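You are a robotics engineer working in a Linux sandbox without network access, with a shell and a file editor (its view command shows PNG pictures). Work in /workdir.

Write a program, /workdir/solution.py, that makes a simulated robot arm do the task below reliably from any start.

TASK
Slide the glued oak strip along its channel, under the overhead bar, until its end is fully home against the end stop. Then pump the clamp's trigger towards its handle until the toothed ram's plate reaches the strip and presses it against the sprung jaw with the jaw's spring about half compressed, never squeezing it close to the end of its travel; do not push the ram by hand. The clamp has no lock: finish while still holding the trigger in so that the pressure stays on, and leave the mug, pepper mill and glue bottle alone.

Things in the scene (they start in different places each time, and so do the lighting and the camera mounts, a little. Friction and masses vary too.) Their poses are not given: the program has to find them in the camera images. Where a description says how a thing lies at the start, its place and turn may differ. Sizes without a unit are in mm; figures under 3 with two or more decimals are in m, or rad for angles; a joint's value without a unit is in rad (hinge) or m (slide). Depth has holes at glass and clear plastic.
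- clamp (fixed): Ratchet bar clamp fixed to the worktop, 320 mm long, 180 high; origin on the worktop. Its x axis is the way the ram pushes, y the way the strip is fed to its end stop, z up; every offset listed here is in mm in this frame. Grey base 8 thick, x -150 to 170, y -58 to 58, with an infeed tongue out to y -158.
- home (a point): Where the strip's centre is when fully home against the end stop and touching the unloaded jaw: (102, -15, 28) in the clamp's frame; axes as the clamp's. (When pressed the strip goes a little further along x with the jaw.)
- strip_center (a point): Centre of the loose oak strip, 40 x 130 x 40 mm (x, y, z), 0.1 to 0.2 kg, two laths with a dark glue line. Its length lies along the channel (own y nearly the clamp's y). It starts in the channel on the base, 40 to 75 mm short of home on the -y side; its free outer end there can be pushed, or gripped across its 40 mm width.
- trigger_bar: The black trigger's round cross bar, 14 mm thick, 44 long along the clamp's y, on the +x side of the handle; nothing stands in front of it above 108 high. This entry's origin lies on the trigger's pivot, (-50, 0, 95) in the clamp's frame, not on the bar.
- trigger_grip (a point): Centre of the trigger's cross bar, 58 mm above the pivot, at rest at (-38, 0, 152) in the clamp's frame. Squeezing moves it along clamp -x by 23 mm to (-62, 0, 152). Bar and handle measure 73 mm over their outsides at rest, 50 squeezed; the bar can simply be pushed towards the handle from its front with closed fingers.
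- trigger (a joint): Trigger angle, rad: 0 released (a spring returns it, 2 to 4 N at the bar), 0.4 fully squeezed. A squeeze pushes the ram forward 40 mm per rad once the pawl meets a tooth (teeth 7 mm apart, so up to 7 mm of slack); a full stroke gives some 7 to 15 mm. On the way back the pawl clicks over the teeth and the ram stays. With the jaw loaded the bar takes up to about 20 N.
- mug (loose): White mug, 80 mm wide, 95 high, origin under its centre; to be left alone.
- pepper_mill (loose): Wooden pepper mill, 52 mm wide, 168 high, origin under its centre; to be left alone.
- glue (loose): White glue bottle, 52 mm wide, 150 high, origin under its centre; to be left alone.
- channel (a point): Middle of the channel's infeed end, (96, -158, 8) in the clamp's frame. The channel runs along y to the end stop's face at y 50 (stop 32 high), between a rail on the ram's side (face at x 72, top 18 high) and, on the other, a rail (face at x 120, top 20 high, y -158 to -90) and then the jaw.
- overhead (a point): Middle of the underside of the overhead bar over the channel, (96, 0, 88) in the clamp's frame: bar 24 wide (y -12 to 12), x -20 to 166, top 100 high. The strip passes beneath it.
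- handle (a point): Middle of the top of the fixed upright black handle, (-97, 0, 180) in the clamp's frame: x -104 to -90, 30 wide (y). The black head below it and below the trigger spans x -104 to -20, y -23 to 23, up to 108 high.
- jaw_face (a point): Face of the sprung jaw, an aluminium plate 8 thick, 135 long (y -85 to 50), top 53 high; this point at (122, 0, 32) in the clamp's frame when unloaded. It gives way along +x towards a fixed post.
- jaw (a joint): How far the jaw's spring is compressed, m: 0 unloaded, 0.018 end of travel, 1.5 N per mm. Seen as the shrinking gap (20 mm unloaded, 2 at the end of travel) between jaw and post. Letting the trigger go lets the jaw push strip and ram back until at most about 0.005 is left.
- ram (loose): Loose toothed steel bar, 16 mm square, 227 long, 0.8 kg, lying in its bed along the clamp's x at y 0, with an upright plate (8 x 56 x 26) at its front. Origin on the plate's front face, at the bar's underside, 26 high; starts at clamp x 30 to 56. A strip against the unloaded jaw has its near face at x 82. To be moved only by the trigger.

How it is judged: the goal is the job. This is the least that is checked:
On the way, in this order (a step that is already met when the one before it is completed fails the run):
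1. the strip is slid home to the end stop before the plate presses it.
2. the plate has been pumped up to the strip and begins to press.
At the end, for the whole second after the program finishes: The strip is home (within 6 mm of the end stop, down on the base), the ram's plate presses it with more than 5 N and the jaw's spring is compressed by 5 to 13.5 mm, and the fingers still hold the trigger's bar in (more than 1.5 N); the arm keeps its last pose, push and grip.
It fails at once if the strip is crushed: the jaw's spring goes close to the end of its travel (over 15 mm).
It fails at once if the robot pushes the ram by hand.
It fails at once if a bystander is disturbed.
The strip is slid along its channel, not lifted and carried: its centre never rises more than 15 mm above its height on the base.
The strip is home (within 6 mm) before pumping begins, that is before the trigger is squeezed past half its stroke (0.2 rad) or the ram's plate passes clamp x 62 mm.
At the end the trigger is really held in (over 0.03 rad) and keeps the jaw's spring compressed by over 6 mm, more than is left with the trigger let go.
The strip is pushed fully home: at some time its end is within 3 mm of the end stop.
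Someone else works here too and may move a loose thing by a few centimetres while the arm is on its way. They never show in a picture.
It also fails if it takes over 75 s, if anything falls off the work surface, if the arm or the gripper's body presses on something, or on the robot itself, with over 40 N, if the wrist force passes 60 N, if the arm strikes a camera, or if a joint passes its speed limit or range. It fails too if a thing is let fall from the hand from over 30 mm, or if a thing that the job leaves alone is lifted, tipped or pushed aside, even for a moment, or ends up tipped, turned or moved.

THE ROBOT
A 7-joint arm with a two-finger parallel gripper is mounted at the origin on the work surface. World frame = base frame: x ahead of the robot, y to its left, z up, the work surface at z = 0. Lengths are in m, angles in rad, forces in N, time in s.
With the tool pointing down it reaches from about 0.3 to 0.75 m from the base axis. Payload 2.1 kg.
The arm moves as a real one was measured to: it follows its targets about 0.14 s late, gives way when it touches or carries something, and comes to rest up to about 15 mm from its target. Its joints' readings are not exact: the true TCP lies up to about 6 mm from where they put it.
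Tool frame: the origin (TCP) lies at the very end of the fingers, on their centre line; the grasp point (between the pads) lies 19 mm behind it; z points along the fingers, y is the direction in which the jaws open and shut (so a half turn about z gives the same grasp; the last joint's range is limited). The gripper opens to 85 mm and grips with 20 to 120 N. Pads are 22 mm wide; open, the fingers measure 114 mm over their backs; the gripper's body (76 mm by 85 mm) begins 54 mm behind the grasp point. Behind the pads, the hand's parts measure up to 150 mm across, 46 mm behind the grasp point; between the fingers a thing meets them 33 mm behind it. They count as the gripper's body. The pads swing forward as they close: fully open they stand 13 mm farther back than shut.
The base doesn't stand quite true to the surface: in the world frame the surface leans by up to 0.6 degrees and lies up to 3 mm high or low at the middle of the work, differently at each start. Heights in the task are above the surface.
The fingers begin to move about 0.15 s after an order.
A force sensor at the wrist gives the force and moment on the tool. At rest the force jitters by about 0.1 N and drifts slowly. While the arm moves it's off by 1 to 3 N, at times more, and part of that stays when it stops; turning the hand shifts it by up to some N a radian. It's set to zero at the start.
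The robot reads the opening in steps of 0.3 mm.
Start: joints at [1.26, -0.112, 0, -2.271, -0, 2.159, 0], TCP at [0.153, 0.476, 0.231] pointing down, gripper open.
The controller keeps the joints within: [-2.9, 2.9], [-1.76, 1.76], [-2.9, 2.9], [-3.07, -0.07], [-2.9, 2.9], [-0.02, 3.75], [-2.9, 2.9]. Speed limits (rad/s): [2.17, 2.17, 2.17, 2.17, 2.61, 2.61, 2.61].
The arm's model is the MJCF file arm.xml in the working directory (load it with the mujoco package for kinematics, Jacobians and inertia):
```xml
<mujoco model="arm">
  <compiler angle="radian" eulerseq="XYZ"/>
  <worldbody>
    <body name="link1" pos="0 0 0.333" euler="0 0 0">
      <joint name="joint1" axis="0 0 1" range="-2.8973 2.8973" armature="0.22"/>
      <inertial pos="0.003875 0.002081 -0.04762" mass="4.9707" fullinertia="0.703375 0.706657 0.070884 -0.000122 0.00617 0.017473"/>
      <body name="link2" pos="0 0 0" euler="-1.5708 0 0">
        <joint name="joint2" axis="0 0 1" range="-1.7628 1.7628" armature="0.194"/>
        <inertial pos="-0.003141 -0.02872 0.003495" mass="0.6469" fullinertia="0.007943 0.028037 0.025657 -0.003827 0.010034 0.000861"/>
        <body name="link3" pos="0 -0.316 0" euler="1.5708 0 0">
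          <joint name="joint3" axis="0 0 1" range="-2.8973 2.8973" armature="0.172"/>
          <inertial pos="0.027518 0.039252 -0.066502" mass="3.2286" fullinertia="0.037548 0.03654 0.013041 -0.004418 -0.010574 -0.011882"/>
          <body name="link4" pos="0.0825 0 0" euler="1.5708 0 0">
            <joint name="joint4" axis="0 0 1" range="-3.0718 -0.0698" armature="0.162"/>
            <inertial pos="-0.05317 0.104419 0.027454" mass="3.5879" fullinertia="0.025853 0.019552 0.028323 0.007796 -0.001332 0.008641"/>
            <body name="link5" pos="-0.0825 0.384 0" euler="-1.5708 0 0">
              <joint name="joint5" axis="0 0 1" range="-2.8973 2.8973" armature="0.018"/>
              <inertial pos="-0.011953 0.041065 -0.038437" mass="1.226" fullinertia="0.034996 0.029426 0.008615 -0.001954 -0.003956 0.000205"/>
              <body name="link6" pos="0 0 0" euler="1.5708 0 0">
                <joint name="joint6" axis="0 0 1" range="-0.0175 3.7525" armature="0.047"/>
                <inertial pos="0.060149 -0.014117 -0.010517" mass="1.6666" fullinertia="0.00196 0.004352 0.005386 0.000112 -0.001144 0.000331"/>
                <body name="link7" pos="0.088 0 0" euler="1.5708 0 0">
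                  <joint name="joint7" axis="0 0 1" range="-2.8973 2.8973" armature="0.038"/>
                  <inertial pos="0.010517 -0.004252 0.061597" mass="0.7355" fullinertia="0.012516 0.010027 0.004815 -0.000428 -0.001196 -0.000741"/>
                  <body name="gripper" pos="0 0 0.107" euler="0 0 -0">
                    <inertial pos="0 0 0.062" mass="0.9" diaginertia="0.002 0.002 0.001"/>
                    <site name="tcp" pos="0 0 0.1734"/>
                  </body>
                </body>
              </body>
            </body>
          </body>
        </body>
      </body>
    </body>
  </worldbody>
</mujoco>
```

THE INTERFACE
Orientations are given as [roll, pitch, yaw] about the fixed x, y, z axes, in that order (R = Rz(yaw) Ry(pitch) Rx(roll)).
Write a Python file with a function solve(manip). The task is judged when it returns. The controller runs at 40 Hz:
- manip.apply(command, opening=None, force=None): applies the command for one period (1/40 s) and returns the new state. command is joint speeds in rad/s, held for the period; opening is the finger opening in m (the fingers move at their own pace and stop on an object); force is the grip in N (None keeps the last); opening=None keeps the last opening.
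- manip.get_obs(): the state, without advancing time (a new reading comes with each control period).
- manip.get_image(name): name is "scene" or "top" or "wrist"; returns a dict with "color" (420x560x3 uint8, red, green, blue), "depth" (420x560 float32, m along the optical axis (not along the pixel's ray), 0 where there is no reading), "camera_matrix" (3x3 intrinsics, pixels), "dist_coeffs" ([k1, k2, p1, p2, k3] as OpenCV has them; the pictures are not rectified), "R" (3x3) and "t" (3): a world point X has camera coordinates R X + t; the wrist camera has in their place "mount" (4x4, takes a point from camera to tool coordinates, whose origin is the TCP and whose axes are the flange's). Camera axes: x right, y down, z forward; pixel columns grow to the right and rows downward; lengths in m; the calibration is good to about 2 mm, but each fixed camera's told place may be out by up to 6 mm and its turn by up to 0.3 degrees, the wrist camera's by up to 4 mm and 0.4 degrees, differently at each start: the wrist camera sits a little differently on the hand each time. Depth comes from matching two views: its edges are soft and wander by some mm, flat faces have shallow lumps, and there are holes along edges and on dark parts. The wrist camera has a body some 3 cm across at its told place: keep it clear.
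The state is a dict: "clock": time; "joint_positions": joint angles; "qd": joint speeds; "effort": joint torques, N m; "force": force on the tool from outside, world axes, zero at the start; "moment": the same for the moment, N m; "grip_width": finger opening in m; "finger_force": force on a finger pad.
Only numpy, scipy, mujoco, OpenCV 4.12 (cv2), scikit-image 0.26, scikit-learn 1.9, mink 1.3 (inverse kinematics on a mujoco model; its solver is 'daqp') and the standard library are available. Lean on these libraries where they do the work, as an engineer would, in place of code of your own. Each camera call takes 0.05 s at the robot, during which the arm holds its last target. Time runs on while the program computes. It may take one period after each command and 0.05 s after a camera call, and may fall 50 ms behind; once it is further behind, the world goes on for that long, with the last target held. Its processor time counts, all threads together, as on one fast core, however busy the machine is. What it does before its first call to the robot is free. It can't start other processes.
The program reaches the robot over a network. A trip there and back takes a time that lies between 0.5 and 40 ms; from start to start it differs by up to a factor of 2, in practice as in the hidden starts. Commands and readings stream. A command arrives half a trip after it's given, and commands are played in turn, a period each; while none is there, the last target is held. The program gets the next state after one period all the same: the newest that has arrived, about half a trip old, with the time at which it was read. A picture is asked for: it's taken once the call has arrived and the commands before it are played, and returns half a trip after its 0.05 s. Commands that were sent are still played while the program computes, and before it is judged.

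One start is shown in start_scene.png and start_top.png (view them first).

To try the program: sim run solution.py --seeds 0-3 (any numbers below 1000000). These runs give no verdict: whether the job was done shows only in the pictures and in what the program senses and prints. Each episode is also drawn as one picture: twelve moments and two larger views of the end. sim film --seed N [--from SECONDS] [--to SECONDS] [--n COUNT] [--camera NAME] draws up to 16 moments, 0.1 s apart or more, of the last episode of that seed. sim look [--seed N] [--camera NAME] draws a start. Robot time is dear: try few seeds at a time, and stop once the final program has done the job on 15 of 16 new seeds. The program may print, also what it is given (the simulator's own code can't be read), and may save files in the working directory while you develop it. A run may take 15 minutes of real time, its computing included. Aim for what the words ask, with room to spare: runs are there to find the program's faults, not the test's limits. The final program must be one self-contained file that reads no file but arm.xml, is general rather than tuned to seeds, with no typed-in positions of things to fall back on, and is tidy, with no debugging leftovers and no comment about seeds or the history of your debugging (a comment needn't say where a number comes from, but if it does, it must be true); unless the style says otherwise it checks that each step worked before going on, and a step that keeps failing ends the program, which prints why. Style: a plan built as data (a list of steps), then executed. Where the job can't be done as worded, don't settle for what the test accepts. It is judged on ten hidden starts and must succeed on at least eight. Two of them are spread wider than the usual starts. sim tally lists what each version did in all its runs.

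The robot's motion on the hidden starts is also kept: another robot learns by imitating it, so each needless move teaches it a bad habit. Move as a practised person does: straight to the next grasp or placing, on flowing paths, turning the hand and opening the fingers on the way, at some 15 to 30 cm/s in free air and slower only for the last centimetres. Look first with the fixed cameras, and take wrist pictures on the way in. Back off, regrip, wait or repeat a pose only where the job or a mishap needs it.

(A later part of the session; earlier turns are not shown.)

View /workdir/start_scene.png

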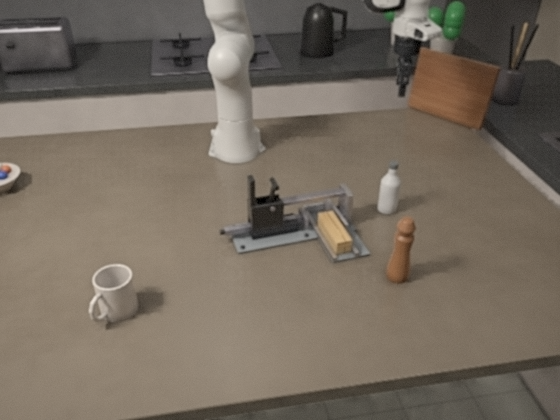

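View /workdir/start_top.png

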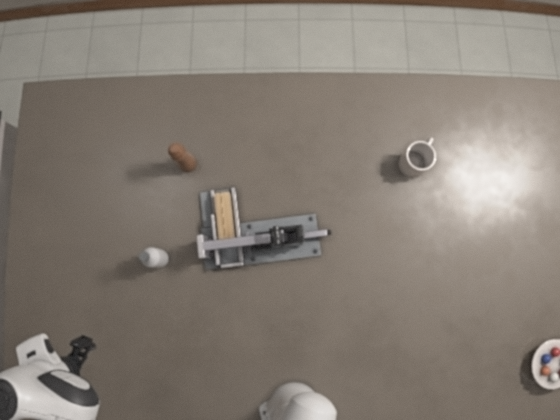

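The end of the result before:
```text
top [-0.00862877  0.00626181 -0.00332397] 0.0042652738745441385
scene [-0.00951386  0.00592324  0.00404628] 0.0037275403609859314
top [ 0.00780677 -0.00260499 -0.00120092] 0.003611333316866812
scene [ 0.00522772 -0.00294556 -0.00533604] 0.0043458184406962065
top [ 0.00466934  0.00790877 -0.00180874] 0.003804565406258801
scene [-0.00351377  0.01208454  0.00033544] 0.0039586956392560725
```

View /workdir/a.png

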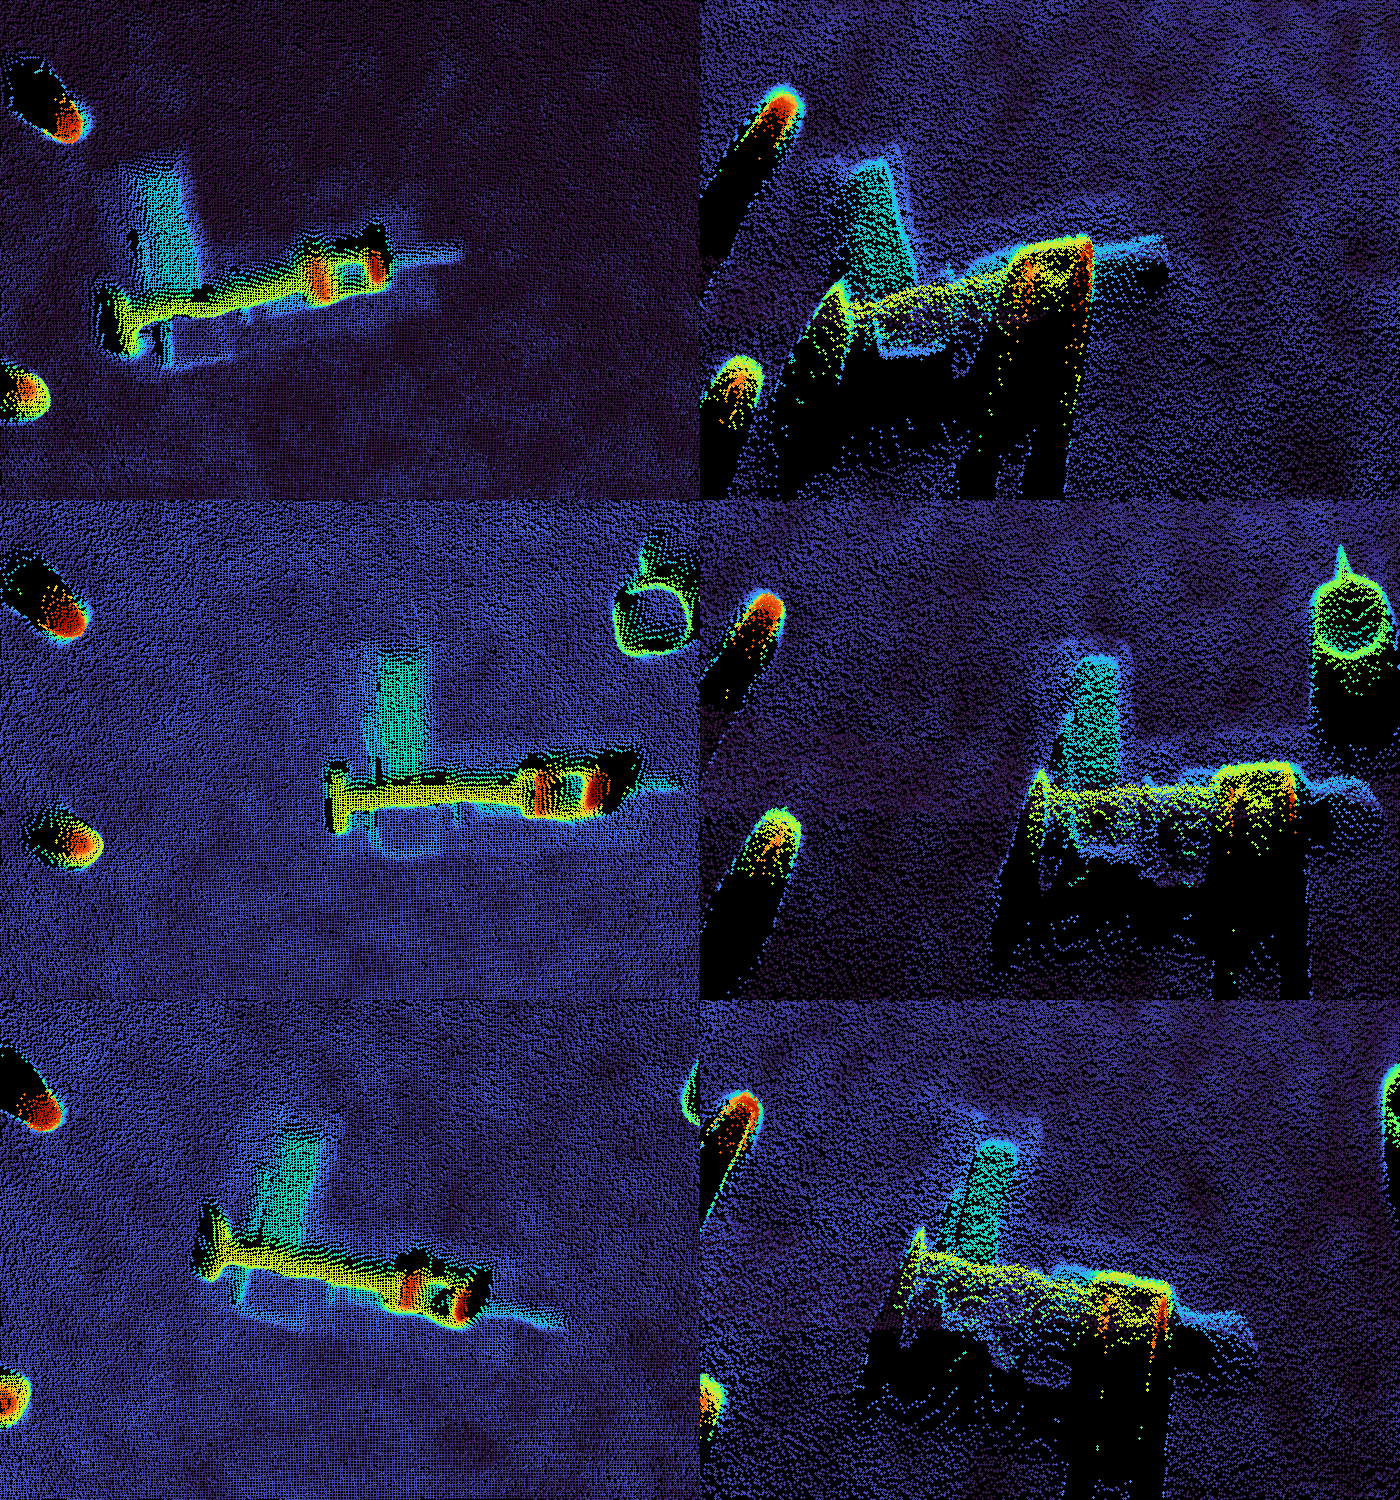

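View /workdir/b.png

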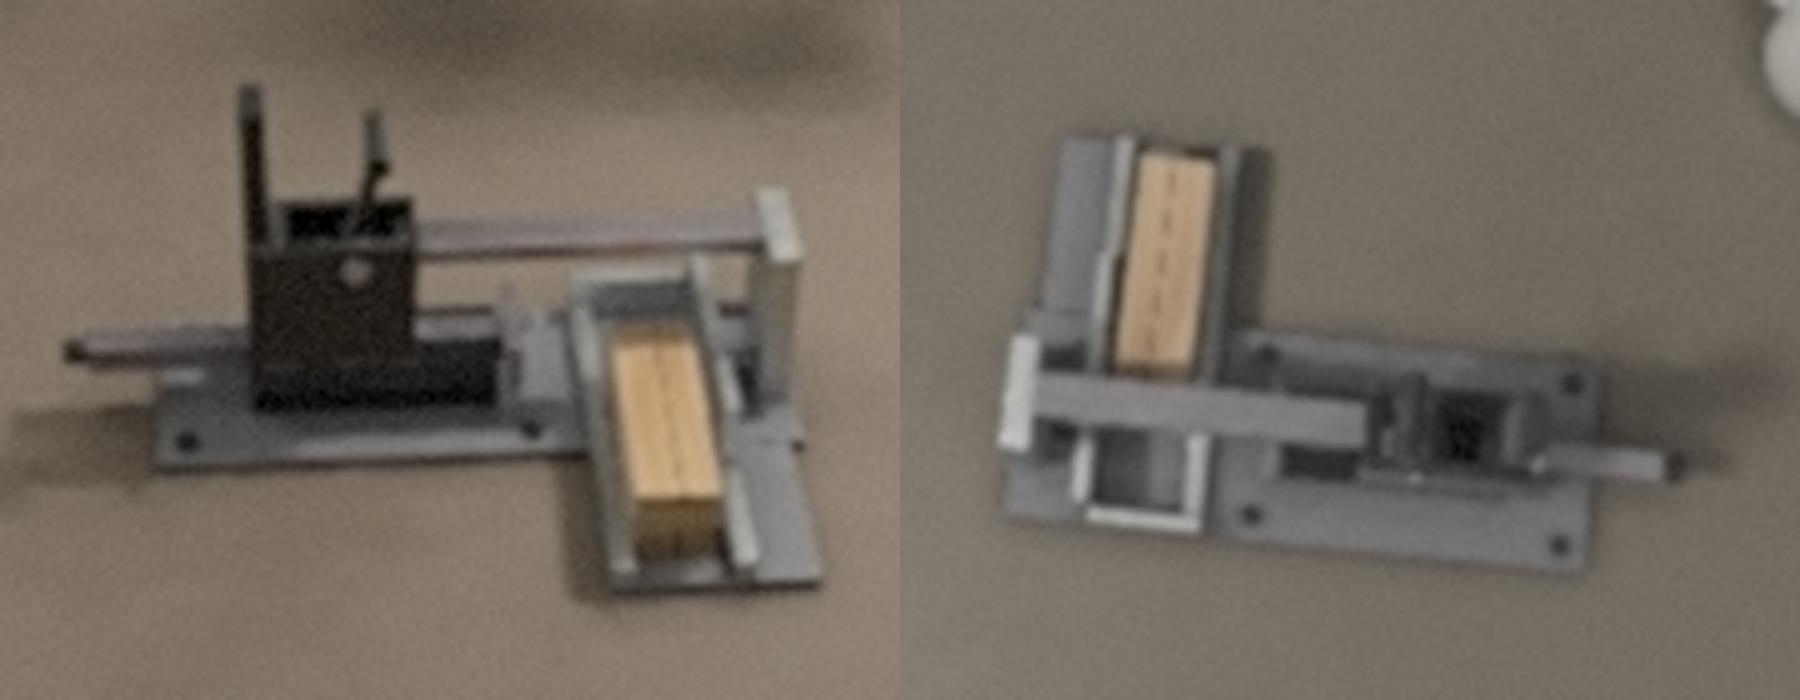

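```bash
cd /workdir; cat > per.py <<'E'
import cv2
import numpy as np
from scipy import ndimage
from scipy.optimize import least_squares
from scipy.spatial import cKDTree
from scipy.spatial.transform import Rotation

MM = 1e-3
CLAMP_BOXES = np.array([
    [-150, 170, -58, 58, 0, 8],
    [64, 170, -158, -58, 0, 8],
    [64, 72, -158, 58, 8, 18],
    [120, 128, -158, -90, 8, 20],
    [72, 122, 50, 58, 8, 32],
    [122, 130, -85, 50, 11, 53],
    [150, 166, -30, 30, 8, 100],
    [-20, 166, -12, 12, 88, 100],
    [-104, -20, -23, 23, 8, 108],
    [-104, -90, -15, 15, 108, 180],
    [-44, -32, -22, 22, 146, 158],
    [-170, 30, -8, 8, 26, 42],
]) * MM

def pose(R=np.eye(3), p=(0,0,0)):
    T=np.eye(4);T[:3,:3]=R;T[:3,3]=p;return T
def moved(T,P): return P@T[:3,:3].T+T[:3,3]
def camera_pose(im, tool=None):
    if 'mount' in im: return tool@im['mount']
    return np.linalg.inv(pose(im['R'],im['t']))
def cloud(im, cam, step=1):
    depth=im['depth'][::step,::step]
    v,u=np.nonzero(depth>0)
    rays=cv2.undistortPoints(np.c_[u,v].astype(np.float32)[:,None]*step,im['camera_matrix'],im['dist_coeffs'])[:,0]
    return moved(cam,np.c_[rays,np.ones(len(rays))]*depth[v,u][:,None]), im['color'][v*step,u*step]
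def level(P):
    A=np.c_[P[:,:2],np.ones(len(P))]
    c=np.zeros(3)
    for band in (.025,.012,.008):
        m=abs(P[:,2]-A@c)<band
        c=np.linalg.lstsq(A[m],P[m,2],rcond=None)[0]
    return c
def box_distance(P, boxes):
    c=(boxes[:,::2]+boxes[:,1::2])/2; h=(boxes[:,1::2]-boxes[:,::2])/2
    q=abs(P[:,None]-c)-h
    return (np.linalg.norm(np.maximum(q,0),axis=2)+np.minimum(q.max(2),0)).min(1)
def planar(x,y,yaw,z=0): return pose(Rotation.from_euler('z',yaw).as_matrix(),(x,y,z))
def find_clamp(P):
    cell=.006
    H=P[P[:,2]>.07]
    ij=((H[:,:2]-H[:,:2].min(0))/cell).astype(int)
    g=np.zeros(ij.max(0)+1,bool);g[tuple(ij.T)]=1
    lab,n=ndimage.label(ndimage.binary_dilation(g,iterations=1))
    lab=lab[tuple(ij.T)]
    out=[]
    for k in range(1,n+1):
        Q=H[lab==k]
        if len(Q)<150: continue
        c=Q[:,:2].mean(0); ax=np.linalg.svd(Q[:,:2]-c,full_matrices=False)[2][0]
        s=(Q[:,:2]-c)@ax
        if s[Q[:,2]>np.percentile(Q[:,2],90)].mean()>0: ax,s=-ax,-s
        lo,hi=np.percentile(s,[1,99])
        o=c+ax*((lo+hi)/2-.031)
        Q=Q[::max(1,len(Q)//400)]
        f=least_squares(lambda x:box_distance(moved(np.linalg.inv(planar(*x)),Q),CLAMP_BOXES),[*o,np.arctan2(ax[1],ax[0])],loss='soft_l1',f_scale=.003,x_scale=[1,1,10],max_nfev=15)
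        out.append((abs(hi-lo-.27),f.x,np.median(abs(f.fun))))
    return min(out,key=lambda t:t[0])
def work(P): return (P[:,0]>.2)&(P[:,0]<.88)&(abs(P[:,1])<.55)&(P[:,2]>-.04)&(P[:,2]<.2)
if __name__=='__main__':
    import pickle,glob,time
    np.set_printoptions(precision=4,suppress=True)
    for f in sorted(glob.glob('data/s*.pkl')):
        d=pickle.load(open(f,'rb'))
        for n in('top','scene'):
            t=time.time()
            P,C=cloud(d[n],camera_pose(d[n]));P=P[work(P)];c=level(P[::10]);P[:,2]-=P[:,:2]@c[:2]+c[2]
            r=find_clamp(P);print(n,r,time.time()-t)
            if n=='top':
                L=moved(np.linalg.inv(planar(*r[1])),P);m=(L[:,2]>.13)&(L[:,1]<-.06)&(L[:,0]>0);print('  mill',np.median(L[m],0))
E
python per.py
```

```text
top (np.float64(0.0004117271410243317), array([0.5131, 0.1187, 1.7742]), np.float64(0.002791558058386767)) 0.17537689208984375
  mill [ 0.1736 -0.1972  0.157 ]
scene (np.float64(0.006582870703582044), array([0.5147, 0.1083, 1.8075]), np.float64(0.0026759245118007785)) 0.20642638206481934
top (np.float64(0.0019025283171163476), array([ 0.5049, -0.1005,  1.597 ]), np.float64(0.0029501223043607305)) 0.1526331901550293
  mill [ 0.426  -0.1815  0.1551]
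scene (np.float64(0.00829890228314778), array([ 0.5034, -0.1011,  1.6525]), np.float64(0.002846033662264845)) 0.2340867519378662
top (np.float64(0.009056248720670568), array([0.5182, 0.0254, 1.3406]), np.float64(0.002856061210052864)) 0.17985939979553223
  mill [ 0.3576 -0.0848  0.1544]
scene (np.float64(0.003919301241016693), array([0.5057, 0.0273, 1.387 ]), np.float64(0.002759293400036344)) 0.16911625862121582
top (np.float64(0.00281716345508759), array([ 0.5334, -0.0158,  1.3026]), np.float64(0.0028114914709594097)) 0.1630725860595703
  mill [nan nan nan]
scene (np.float64(0.003024243153661066), array([ 0.5254, -0.0194,  1.357 ]), np.float64(0.003061139093318843)) 0.2303152084350586
top (np.float64(0.005446775666576031), array([0.5034, 0.002 , 1.4554]), np.float64(0.002539043992194928)) 0.14667129516601562
  mill [ 0.3701 -0.0818  0.1574]
scene (np.float64(0.006596581146372127), array([0.5041, 0.0034, 1.49  ]), np.float64(0.0031493797986378337)) 0.19873785972595215
top (np.float64(0.003424197549802943), array([ 0.4435, -0.0219,  1.3464]), np.float64(0.002855573614379242)) 0.14373135566711426
  mill [ 0.3511 -0.164   0.1516]
scene (np.float64(0.005511726764994285), array([ 0.4373, -0.0237,  1.3862]), np.float64(0.002573867955198504)) 0.22153496742248535
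top (np.float64(0.003939918382831753), array([ 0.4682, -0.0314,  1.543 ]), np.float64(0.0029108495447042193)) 0.17447185516357422
  mill [ 0.4265 -0.1431  0.157 ]
scene (np.float64(0.0029284828314318223), array([ 0.4691, -0.0337,  1.5233]), np.float64(0.0026196078814516577)) 0.24774956703186035
top (np.float64(0.0005963236372235059), array([0.4954, 0.0322, 1.4266]), np.float64(0.0028112470466750347)) 0.1756744384765625
  mill [ 0.3174 -0.1084  0.1541]
scene (np.float64(0.009517498801603796), array([0.489 , 0.031 , 1.4505]), np.float64(0.003020830951548547)) 0.1860520839691162
numpy/_core/fromnumeric.py:3860: RuntimeWarning: Mean of empty slice.
  return _methods._mean(a, axis=axis, dtype=dtype,
numpy/_core/_methods.py:136: RuntimeWarning: invalid value encountered in divide
  ret = um.true_divide(
```

```bash
cd /workdir; cat per.py | sed '/^if __name__/,$d' > ex.py; cat >> ex.py <<'E'
import mujoco, mink, pickle, time
DT=.025
class Arm:
    def __init__(s,manip):
        s.m=mujoco.MjModel.from_xml_path('arm.xml'); s.manip=manip
        s.cfg=mink.Configuration(s.m); s.d=mujoco.MjData(s.m)
        s.task=mink.FrameTask('tcp','site',position_cost=1,orientation_cost=.3)
        s.post=mink.PostureTask(s.m,cost=[0,0,.01,0,.003,0,0],gain=.05); s.post.set_target(np.zeros(7))
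        s.o=manip.get_obs(); s.q=np.array(s.o['joint_positions']); s.cfg.update(s.q)
        s.T=s.fk(s.q); s.log=[]; s.pics=[]; s.tag=''
    def fk(s,q):
        s.d.qpos[:]=q; mujoco.mj_kinematics(s.m,s.d)
        return pose(s.d.site_xmat[0].reshape(3,3),s.d.site_xpos[0])
    def tick(s,T):
        s.T=T
        s.task.set_target(mink.SE3.from_matrix(T))
        v=mink.solve_ik(s.cfg,[s.task,s.post],DT,'daqp',damping=1e-5)
        v=v/max(1,abs(v).max()/1.6)
        s.cfg.integrate_inplace(v,DT)
        s.o=s.manip.apply(v,opening=0.,force=60)
        s.log.append(dict(s.o,ref=T,T=s.fk(s.o['joint_positions']),qt=s.cfg.q.copy(),tag=s.tag))
    def go(s,T,dur,stop=None,lin=False):
        A=s.T.copy(); w=Rotation.from_matrix(T[:3,:3]@A[:3,:3].T).as_rotvec(); n=int(dur/DT)
        for i in range(1,n+1):
            u=i/n
            if not lin: u=u*u*(3-2*u)
            s.tick(pose(Rotation.from_rotvec(w*u).as_matrix()@A[:3,:3],A[:3,3]+(T[:3,3]-A[:3,3])*u))
            if stop and stop(): break
    def wait(s,t): s.go(s.T,t)
    def pic(s,names=('wrist',)):
        d={'before':s.manip.get_obs()}
        for n in names: d[n]=s.manip.get_image(n)
        d['after']=s.manip.get_obs(); d['T']=s.fk(d['after']['joint_positions']); d['tag']=s.tag; d['i']=len(s.log); s.pics.append(d)
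def solve(manip):
    a=Arm(manip); X=[]
    for n in('top','scene'):
        im=manip.get_image(n)
        P,C=cloud(im,camera_pose(im));P=P[work(P)];c=level(P[::10]);P[:,2]-=P[:,:2]@c[:2]+c[2]
        x=find_clamp(P)[1]; X.append([*x,c@[x[0],x[1],1]])
    K=planar(*np.mean(X,0)); Ki=np.linalg.inv(K)
    R=np.array([[0,-1,0],[-1,0,0],[0,0,-1.]])
    W=lambda *p:K@pose(R,np.array(p)*MM)
    F=lambda:K[:3,:3].T@a.o['force']
    a.tag='in';a.go(W(150,-20,225),2.5);a.wait(.6);a.pic()
    a.go(W(96,-185,150),1.3);a.wait(.6);a.pic()
    a.go(W(96,-185,30),1.2);a.wait(.6);a.pic()
    a.tag='push';f0=F();a.go(W(96,-60,30),3,stop=lambda:(F()-f0)[1]<-10,lin=True);a.wait(.5);a.pic()
    a.tag='up';a.go(W(96,-110,40),.5);a.go(W(70,-100,150),1);a.pic();a.go(W(0,0,142),1);a.wait(.6);a.pic(('wrist','scene','top'))
    f0=F()
    for k in range(6):
        a.tag=f'in{k}';a.go(W(-80,0,142),3 if k==0 else 2,stop=lambda:(F()-f0)[0]>17,lin=True);a.wait(.5);a.pic(('wrist','scene','top'))
        if (Ki@a.fk(a.o['joint_positions']))[0,3]>-.03: break
        a.tag=f'out{k}';a.go(W(-10,0,142),.8);a.wait(.4);a.pic()
    pickle.dump((K,a.log,a.pics),open('data/ex.pkl','wb'))
E
sim run ex.py --seeds 1
```

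```text
seed 1: ran (39.97 s, 0.39 s of it while the program computed)
  peaks (forces smoothed over 0.04 s; joint_speed as a share of its limit): {'wrist_N': 19.09, 'joint_speed': 0.32}
seed 1 drawn, picture: /workdir/pics/film_9_1.png
1 run
```

View /workdir/pics/film_9_1.png

```bash
cd /workdir; cp data/ex.pkl data/ex1.pkl; python -c "import matplotlib" ; cat > v3.py <<'E'
import pickle,cv2,numpy as np
np.set_printoptions(precision=1,suppress=True,linewidth=200)
K,log,pics=pickle.load(open('data/ex1.pkl','rb'));Ki=np.linalg.inv(K)
im=[p['wrist']['color'][...,::-1].copy() for p in pics]
for i,p in zip(im,pics): cv2.putText(i,p['tag'],(5,20),0,.7,(0,0,255),2)
im=im[:8]+im[-4:]
cv2.imwrite('a.png',np.vstack([np.hstack(im[i*3:i*3+3]) for i in range(4)]))
print([(p['tag'],round(p['after']['clock']-p['before']['clock'],3)) for p in pics],pics[0]['wrist'].keys())
for l in log[:560:6]: print(l['tag'],'%.2f'%l['clock'],(Ki@l['ref'])[:3,3]*1e3,(Ki@l['T'])[:3,3]*1e3,K[:3,:3].T@l['force'],l['grip_width'],l['finger_force'])
E
python v3.py
```

View /workdir/a.png

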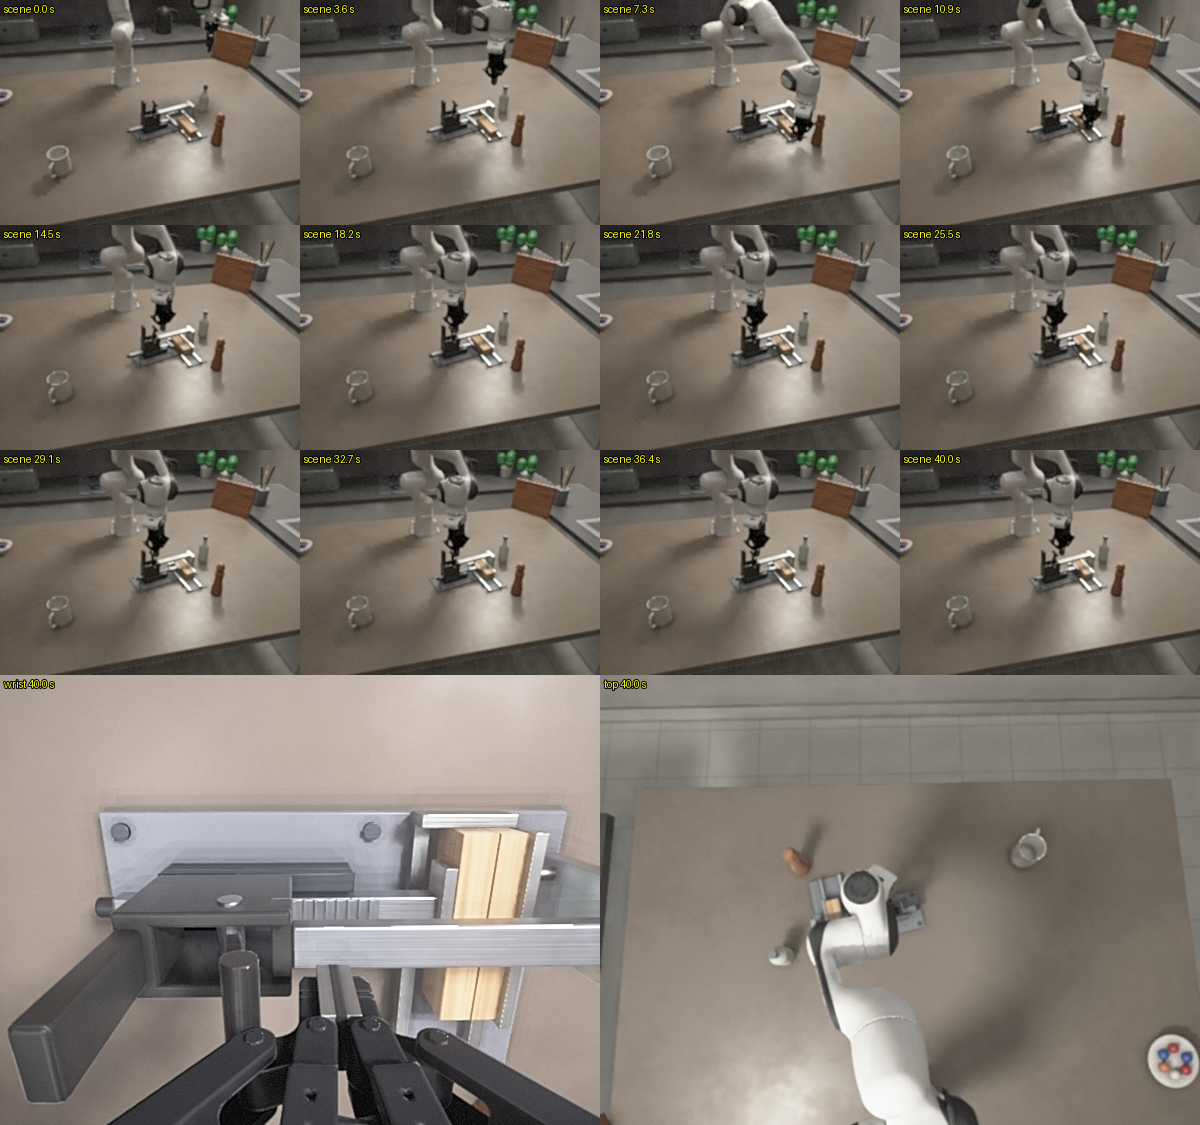

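```text
[('in', 0.05), ('in', 0.05), ('in', 0.058), ('push', 0.05), ('up', 0.058), ('up', 0.158), ('in0', 0.158), ('out0', 0.05), ('in1', 0.158), ('out1', 0.058), ('in2', 0.158), ('out2', 0.05), ('in3', 0.158), ('out3', 0.058), ('in4', 0.158), ('out4', 0.05), ('in5', 0.158), ('out5', 0.05)] dict_keys(['color', 'depth', 'camera_matrix', 'dist_coeffs', 'mount'])
in 0.35 [431.8 273.9 236.2] [431.9 274.  236.2] [0.1 0.  0.1] 0.085312 0.0
in 0.50 [427.9 269.9 236. ] [431.7 273.6 236.2] [0.5 0.1 0.2] 0.082904 0.0
in 0.65 [418.8 260.4 235.7] [429.2 269.8 236. ] [ 0.8  0.3 -0.3] 0.062608 0.0
in 0.80 [405.2 246.2 235.1] [421.2 259.3 234.7] [0.2 0.8 0.1] 0.039904 0.0
in 0.95 [387.8 228.1 234.4] [407.7 242.9 232.4] [0.6 0.4 0. ] 0.016168000000000002 0.0
in 1.10 [367.4 206.8 233.6] [390.2 222.8 230.2] [ 0.5  1.4 -0.3] 0.0 0.0
in 1.25 [344.7 183.  232.7] [369.4 200.3 228.5] [0.2 0.9 0.3] 0.0 0.0
in 1.40 [320.3 157.7 231.8] [346.  176.  227.7] [ 0.2  0.4 -0.5] 0.0 0.0
in 1.55 [295.2 131.4 230.8] [320.  151.3 227.9] [0.8 1.4 0.1] 0.0 0.0
in 1.70 [269.9 105.  229.8] [292.2 127.8 228.3] [-0.5  2.6 -0.5] 0.0 0.0
in 1.85 [245.2  79.3 228.8] [263.9 106.  228.6] [0.  1.8 1.8] 0.0 0.0
in 2.00 [221.8  54.9 227.9] [238.   83.9 228.7] [-0.   2.7 -0.3] 0.0 0.0
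in 2.15 [200.6  32.7 227. ] [215.2  60.7 228.2] [ 1.1  2.4 -0.4] 0.0 0.0
in 2.30 [182.1  13.5 226.3] [194.8  38.3 226.7] [0.1 2.3 0.2] 0.0 0.0
in 2.45 [167.1  -2.1 225.7] [177.1  18.3 225. ] [-0.7  3.5  0.1] 0.0 0.0
in 2.60 [156.4 -13.3 225.3] [162.9   1.8 223.5] [0.7 3.6 0.2] 0.0 0.0
in 2.75 [150.7 -19.2 225. ] [152.8  -9.7 222.5] [-0.1  3.4  0.5] 0.0 0.0
in 2.90 [150. -20. 225.] [147.8 -15.9 221.9] [ 0.4  4.  -0.1] 0.0 0.0
in 3.05 [150. -20. 225.] [147.8 -17.4 221.8] [0.3 3.8 0. ] 0.0 0.0
in 3.20 [150. -20. 225.] [149.2 -17.1 222. ] [ 0.6  3.7 -0.1] 0.0 0.0
in 3.35 [150. -20. 225.] [149.7 -17.  222. ] [ 0.5  4.  -0. ] 0.0 0.0
in 3.55 [149.1 -22.8 223.7] [149.4 -17.1 222. ] [ 0.9  3.7 -0.2] 0.0 0.0
in 3.70 [144.8 -36.  217.7] [148.1 -19.5 221.6] [ 0.7  4.7 -0.5] 0.0 0.0
in 3.85 [137.8 -57.3 208.1] [143.8 -29.3 218.2] [ 0.9  4.3 -0.1] 0.0 0.0
in 4.00 [129.2 -83.6 196.1] [136.5 -48.  210. ] [ 1.1  4.7 -0.4] 0.0 0.0
in 4.15 [ 119.9 -112.   183.2] [127.1 -73.6 197.9] [0.3 4.1 0.7] 0.0 0.0
in 4.30 [ 110.9 -139.4  170.7] [ 117.4 -103.   183.7] [ 0.4  3.1 -0.2] 0.0 0.0
in 4.45 [ 103.3 -162.7  160.1] [ 108.1 -130.7  169.6] [0.4 4.  0.3] 0.0 0.0
in 4.60 [  98.  -178.9  152.8] [ 100.5 -154.1  157.8] [-0.1  3.2  0.6] 0.0 0.0
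in 4.75 [  96. -185.  150.] [  95.7 -171.1  149.2] [0.4 3.  0.3] 0.0 0.0
in 4.90 [  96. -185.  150.] [  94.3 -179.7  145. ] [ 0.5  3.7 -0.2] 0.0 0.0
in 5.05 [  96. -185.  150.] [  95.4 -181.8  145.3] [ 0.7  4.1 -0. ] 0.0 0.0
in 5.20 [  96. -185.  150.] [  96.3 -182.3  146.7] [0.9 3.9 0.4] 0.0 0.0
in 5.40 [  96.  -185.   149.8] [  96.4 -182.4  146.9] [0.8 3.9 0.3] 0.0 0.0
in 5.55 [  96.  -185.   142.8] [  96.4 -182.3  146.7] [0.7 3.7 0.6] 0.0 0.0
in 5.70 [  96.  -185.   127.5] [  96.2 -181.2  141.9] [0.3 4.6 0.5] 0.0 0.0
in 5.85 [  96. -185.  107.] [  96.3 -182.1  128.5] [0.4 4.2 0.6] 0.0 0.0
in 6.00 [  96.  -185.    84.3] [  96.4 -183.7  106.9] [-0.   4.7  0.7] 0.0 0.0
in 6.15 [  96.  -185.    62.3] [  96.3 -184.1   81.9] [ 0.9  3.6 -0. ] 0.0 0.0
in 6.30 [  96. -185.   44.] [  96.1 -183.7   58.9] [ 0.4  4.  -0.5] 0.0 0.0
in 6.45 [  96.  -185.    32.5] [  95.7 -183.3   40.9] [ 0.1  4.  -0.4] 0.0 0.0
in 6.60 [  96. -185.   30.] [  95.5 -182.5   29.7] [ 0.3  4.4 -0.7] 0.0 0.0
in 6.75 [  96. -185.   30.] [  95.4 -182.2   26.9] [0.4 4.5 0.1] 0.0 0.0
in 6.90 [  96. -185.   30.] [  95.5 -182.4   27. ] [0.6 4.3 0. ] 0.0 0.0
in 7.05 [  96. -185.   30.] [  95.5 -182.4   27. ] [0.4 4.1 0.1] 0.0 0.0
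push 7.26 [  96.  -181.9   30. ] [  95.5 -182.4   27. ] [0.4 4.3 0.1] 0.0 0.0
push 7.41 [  96.  -175.6   30. ] [  95.8 -182.7   26.6] [0.1 4.4 0.8] 0.0 0.0
push 7.56 [  96.  -169.4   30. ] [  96.  -181.    23.4] [ 0.3  4.  -0. ] 0.0 0.0
push 7.71 [  96.  -163.1   30. ] [  96.4 -176.9   20.9] [0.6 3.6 0.1] 0.0 0.0
push 7.86 [  96.  -156.9   30. ] [  96.6 -171.4   20.7] [ 0.6  4.  -0.2] 0.0 0.0
push 8.01 [  96.  -150.6   30. ] [  96.5 -165.4   21.5] [0.8 3.9 0.4] 0.0 0.0
push 8.16 [  96.  -144.4   30. ] [  96.4 -159.    21.9] [ 0.5  3.3 -0. ] 0.0 0.0
push 8.31 [  96.  -138.1   30. ] [  96.3 -152.7   21.8] [0.7 4.1 0.2] 0.0 0.0
push 8.46 [  96.  -131.9   30. ] [  96.2 -147.    21.8] [ 0.7  3.5 -0.2] 0.0 0.19114585561510467
push 8.61 [  96.  -125.6   30. ] [  96.1 -141.    21.8] [ 1.2  3.5 -0.2] 0.0 0.1994883267959846
push 8.76 [  96.  -119.4   30. ] [  95.9 -134.8   21.8] [ 0.6  3.2 -0.2] 0.0 0.20052279550100138
push 8.91 [  96.  -113.1   30. ] [  95.8 -128.6   21.8] [ 0.4  4.1 -0.4] 0.0 0.20166964530289988
push 9.06 [  96.  -106.9   30. ] [  95.7 -122.3   21.8] [ 0.3  2.9 -0.1] 0.0 0.20383518417474988
push 9.21 [  96.  -100.6   30. ] [  95.6 -116.    21.8] [0.6 3.3 0.6] 0.0 0.20504260002780939
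push 9.36 [ 96.  -94.4  30. ] [  95.4 -109.8   21.8] [0.2 3.7 0.2] 0.0 0.2078301280107553
push 9.51 [ 96.  -88.1  30. ] [  95.2 -103.5   21.9] [0.7 3.5 0.2] 0.0 0.20822348859837803
push 9.66 [ 96.  -81.9  30. ] [ 95.1 -97.2  21.9] [0.2 3.3 0.2] 0.0 0.20951450471329736
push 9.81 [ 96.  -75.6  30. ] [ 95.  -91.7  22. ] [0.4 1.6 0.2] -0.0 1.2344182702508988
push 9.96 [ 96.  -69.4  30. ] [ 95.3 -91.8  23.4] [ 0.4 -1.4 -0.8] 0.0 2.7779515832662582
push 10.11 [ 96.  -63.1  30. ] [ 95.3 -91.8  25.3] [ 0.6 -3.9 -0.1] 0.0 3.9184846356511116
push 10.26 [ 96. -60.  30.] [ 95.3 -91.9  27.3] [ 0.5 -6.  -0.4] -0.0 4.938616007566452
push 10.41 [ 96. -60.  30.] [ 95.4 -91.9  28.7] [ 0.6 -6.1 -0.9] -0.0 5.03408042161027
push 10.56 [ 96. -60.  30.] [ 95.4 -91.9  28.8] [ 0.8 -6.2 -0.8] -0.0 5.033786965723266
up 10.76 [ 96.  -60.4  30.1] [ 95.4 -91.9  28.7] [ 0.8 -6.2 -0.8] -0.0 5.030767426469538
up 10.91 [ 96.  -74.1  32.8] [ 95.4 -92.   28.9] [ 0.7 -4.7 -0.9] -0.0 4.265611030859873
up 11.06 [ 96.  -95.9  37.2] [ 95.4 -92.4  31.2] [ 0.7  1.3 -1.3] -0.0 1.7236097319982946
up 11.21 [  96.  -109.6   39.9] [ 95.8 -94.9  38. ] [0.2 4.5 0.1] 0.0 0.0
up 11.36 [  94.9 -109.6   44.7] [  97.  -103.    43.3] [0.7 3.  0.1] 0.0 0.0
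up 11.51 [  91.2 -108.1   60.4] [  96.4 -106.    45.8] [ 0.2  3.8 -0.6] 0.0 0.0
up 11.66 [  85.9 -106.1   82.7] [  93.9 -108.4   52.8] [ 0.2  4.3 -1.1] 0.0 0.0
up 11.81 [  80.1 -103.9  107.3] [  89.4 -109.4   71.6] [ 0.8  3.7 -0.7] 0.0 0.0
up 11.96 [  74.8 -101.9  129.6] [  83.6 -109.    98.7] [0.2 3.2 0.7] 0.0 0.0
up 12.11 [  71.1 -100.4  145.3] [  78.  -107.8  124.6] [ 0.7  3.6 -0.4] 0.0 0.0
up 12.32 [ 69.9 -99.8 150. ] [  73.7 -106.1  145. ] [0.  4.  0.5] 0.0 0.0
up 12.47 [ 64.3 -91.9 149.4] [  73.1 -105.5  146.3] [1.1 3.8 0.9] 0.0 0.0
up 12.62 [ 52.6 -75.2 148. ] [ 68.4 -98.9 142.1] [1.3 3.  0.4] 0.0 0.0
up 12.77 [ 37.6 -53.7 146.3] [ 56.3 -85.6 138.2] [0.5 4.  0.4] 0.0 0.0
up 12.92 [ 22.1 -31.6 144.5] [ 39.5 -66.2 136.4] [0.6 2.9 0.8] 0.0 0.0
up 13.07 [  9.  -12.9 143. ] [ 22.8 -43.9 135.9] [0.5 4.  0.2] 0.0 0.0
up 13.22 [  1.1  -1.6 142.1] [  9.8 -23.5 135.6] [-0.2  3.5  0.7] 0.0 0.0
up 13.37 [ -0.   0. 142.] [  2.8 -10.  135.8] [0.2 4.3 0.3] 0.0 0.0
up 13.52 [ -0.   0. 142.] [  2.   -5.3 136.4] [0.6 4.  0.3] 0.0 0.0
up 13.67 [ -0.   0. 142.] [  2.   -5.  136.4] [ 0.5  3.6 -0.1] 0.0 0.0
up 13.82 [ -0.   0. 142.] [  2.   -5.1 136.4] [ 0.7  3.6 -0.2] 0.0 0.0
in0 14.12 [ -2.7   0.  142. ] [  2.   -5.1 136.4] [ 0.8  3.6 -0.1] 0.0 0.0
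in0 14.28 [ -6.7  -0.  142. ] [  0.8  -5.1 136.4] [0.9 4.1 0.2] 0.0 0.0
in0 14.43 [-10.7   0.  142. ] [ -3.   -5.1 136.4] [ 0.7  3.8 -0.2] 0.0 0.0
in0 14.57 [-14.7  -0.  142. ] [ -7.6  -5.  136.4] [ 1.   3.9 -0.1] 0.0 0.0
in0 14.72 [-18.7   0.  142. ] [-11.9  -5.  136.4] [0.5 3.9 0.2] 0.0 0.0
Traceback (most recent call last):
  File "<string>", line 1, in <module>
    import matplotlib
ModuleNotFoundError: No module named 'matplotlib'
```

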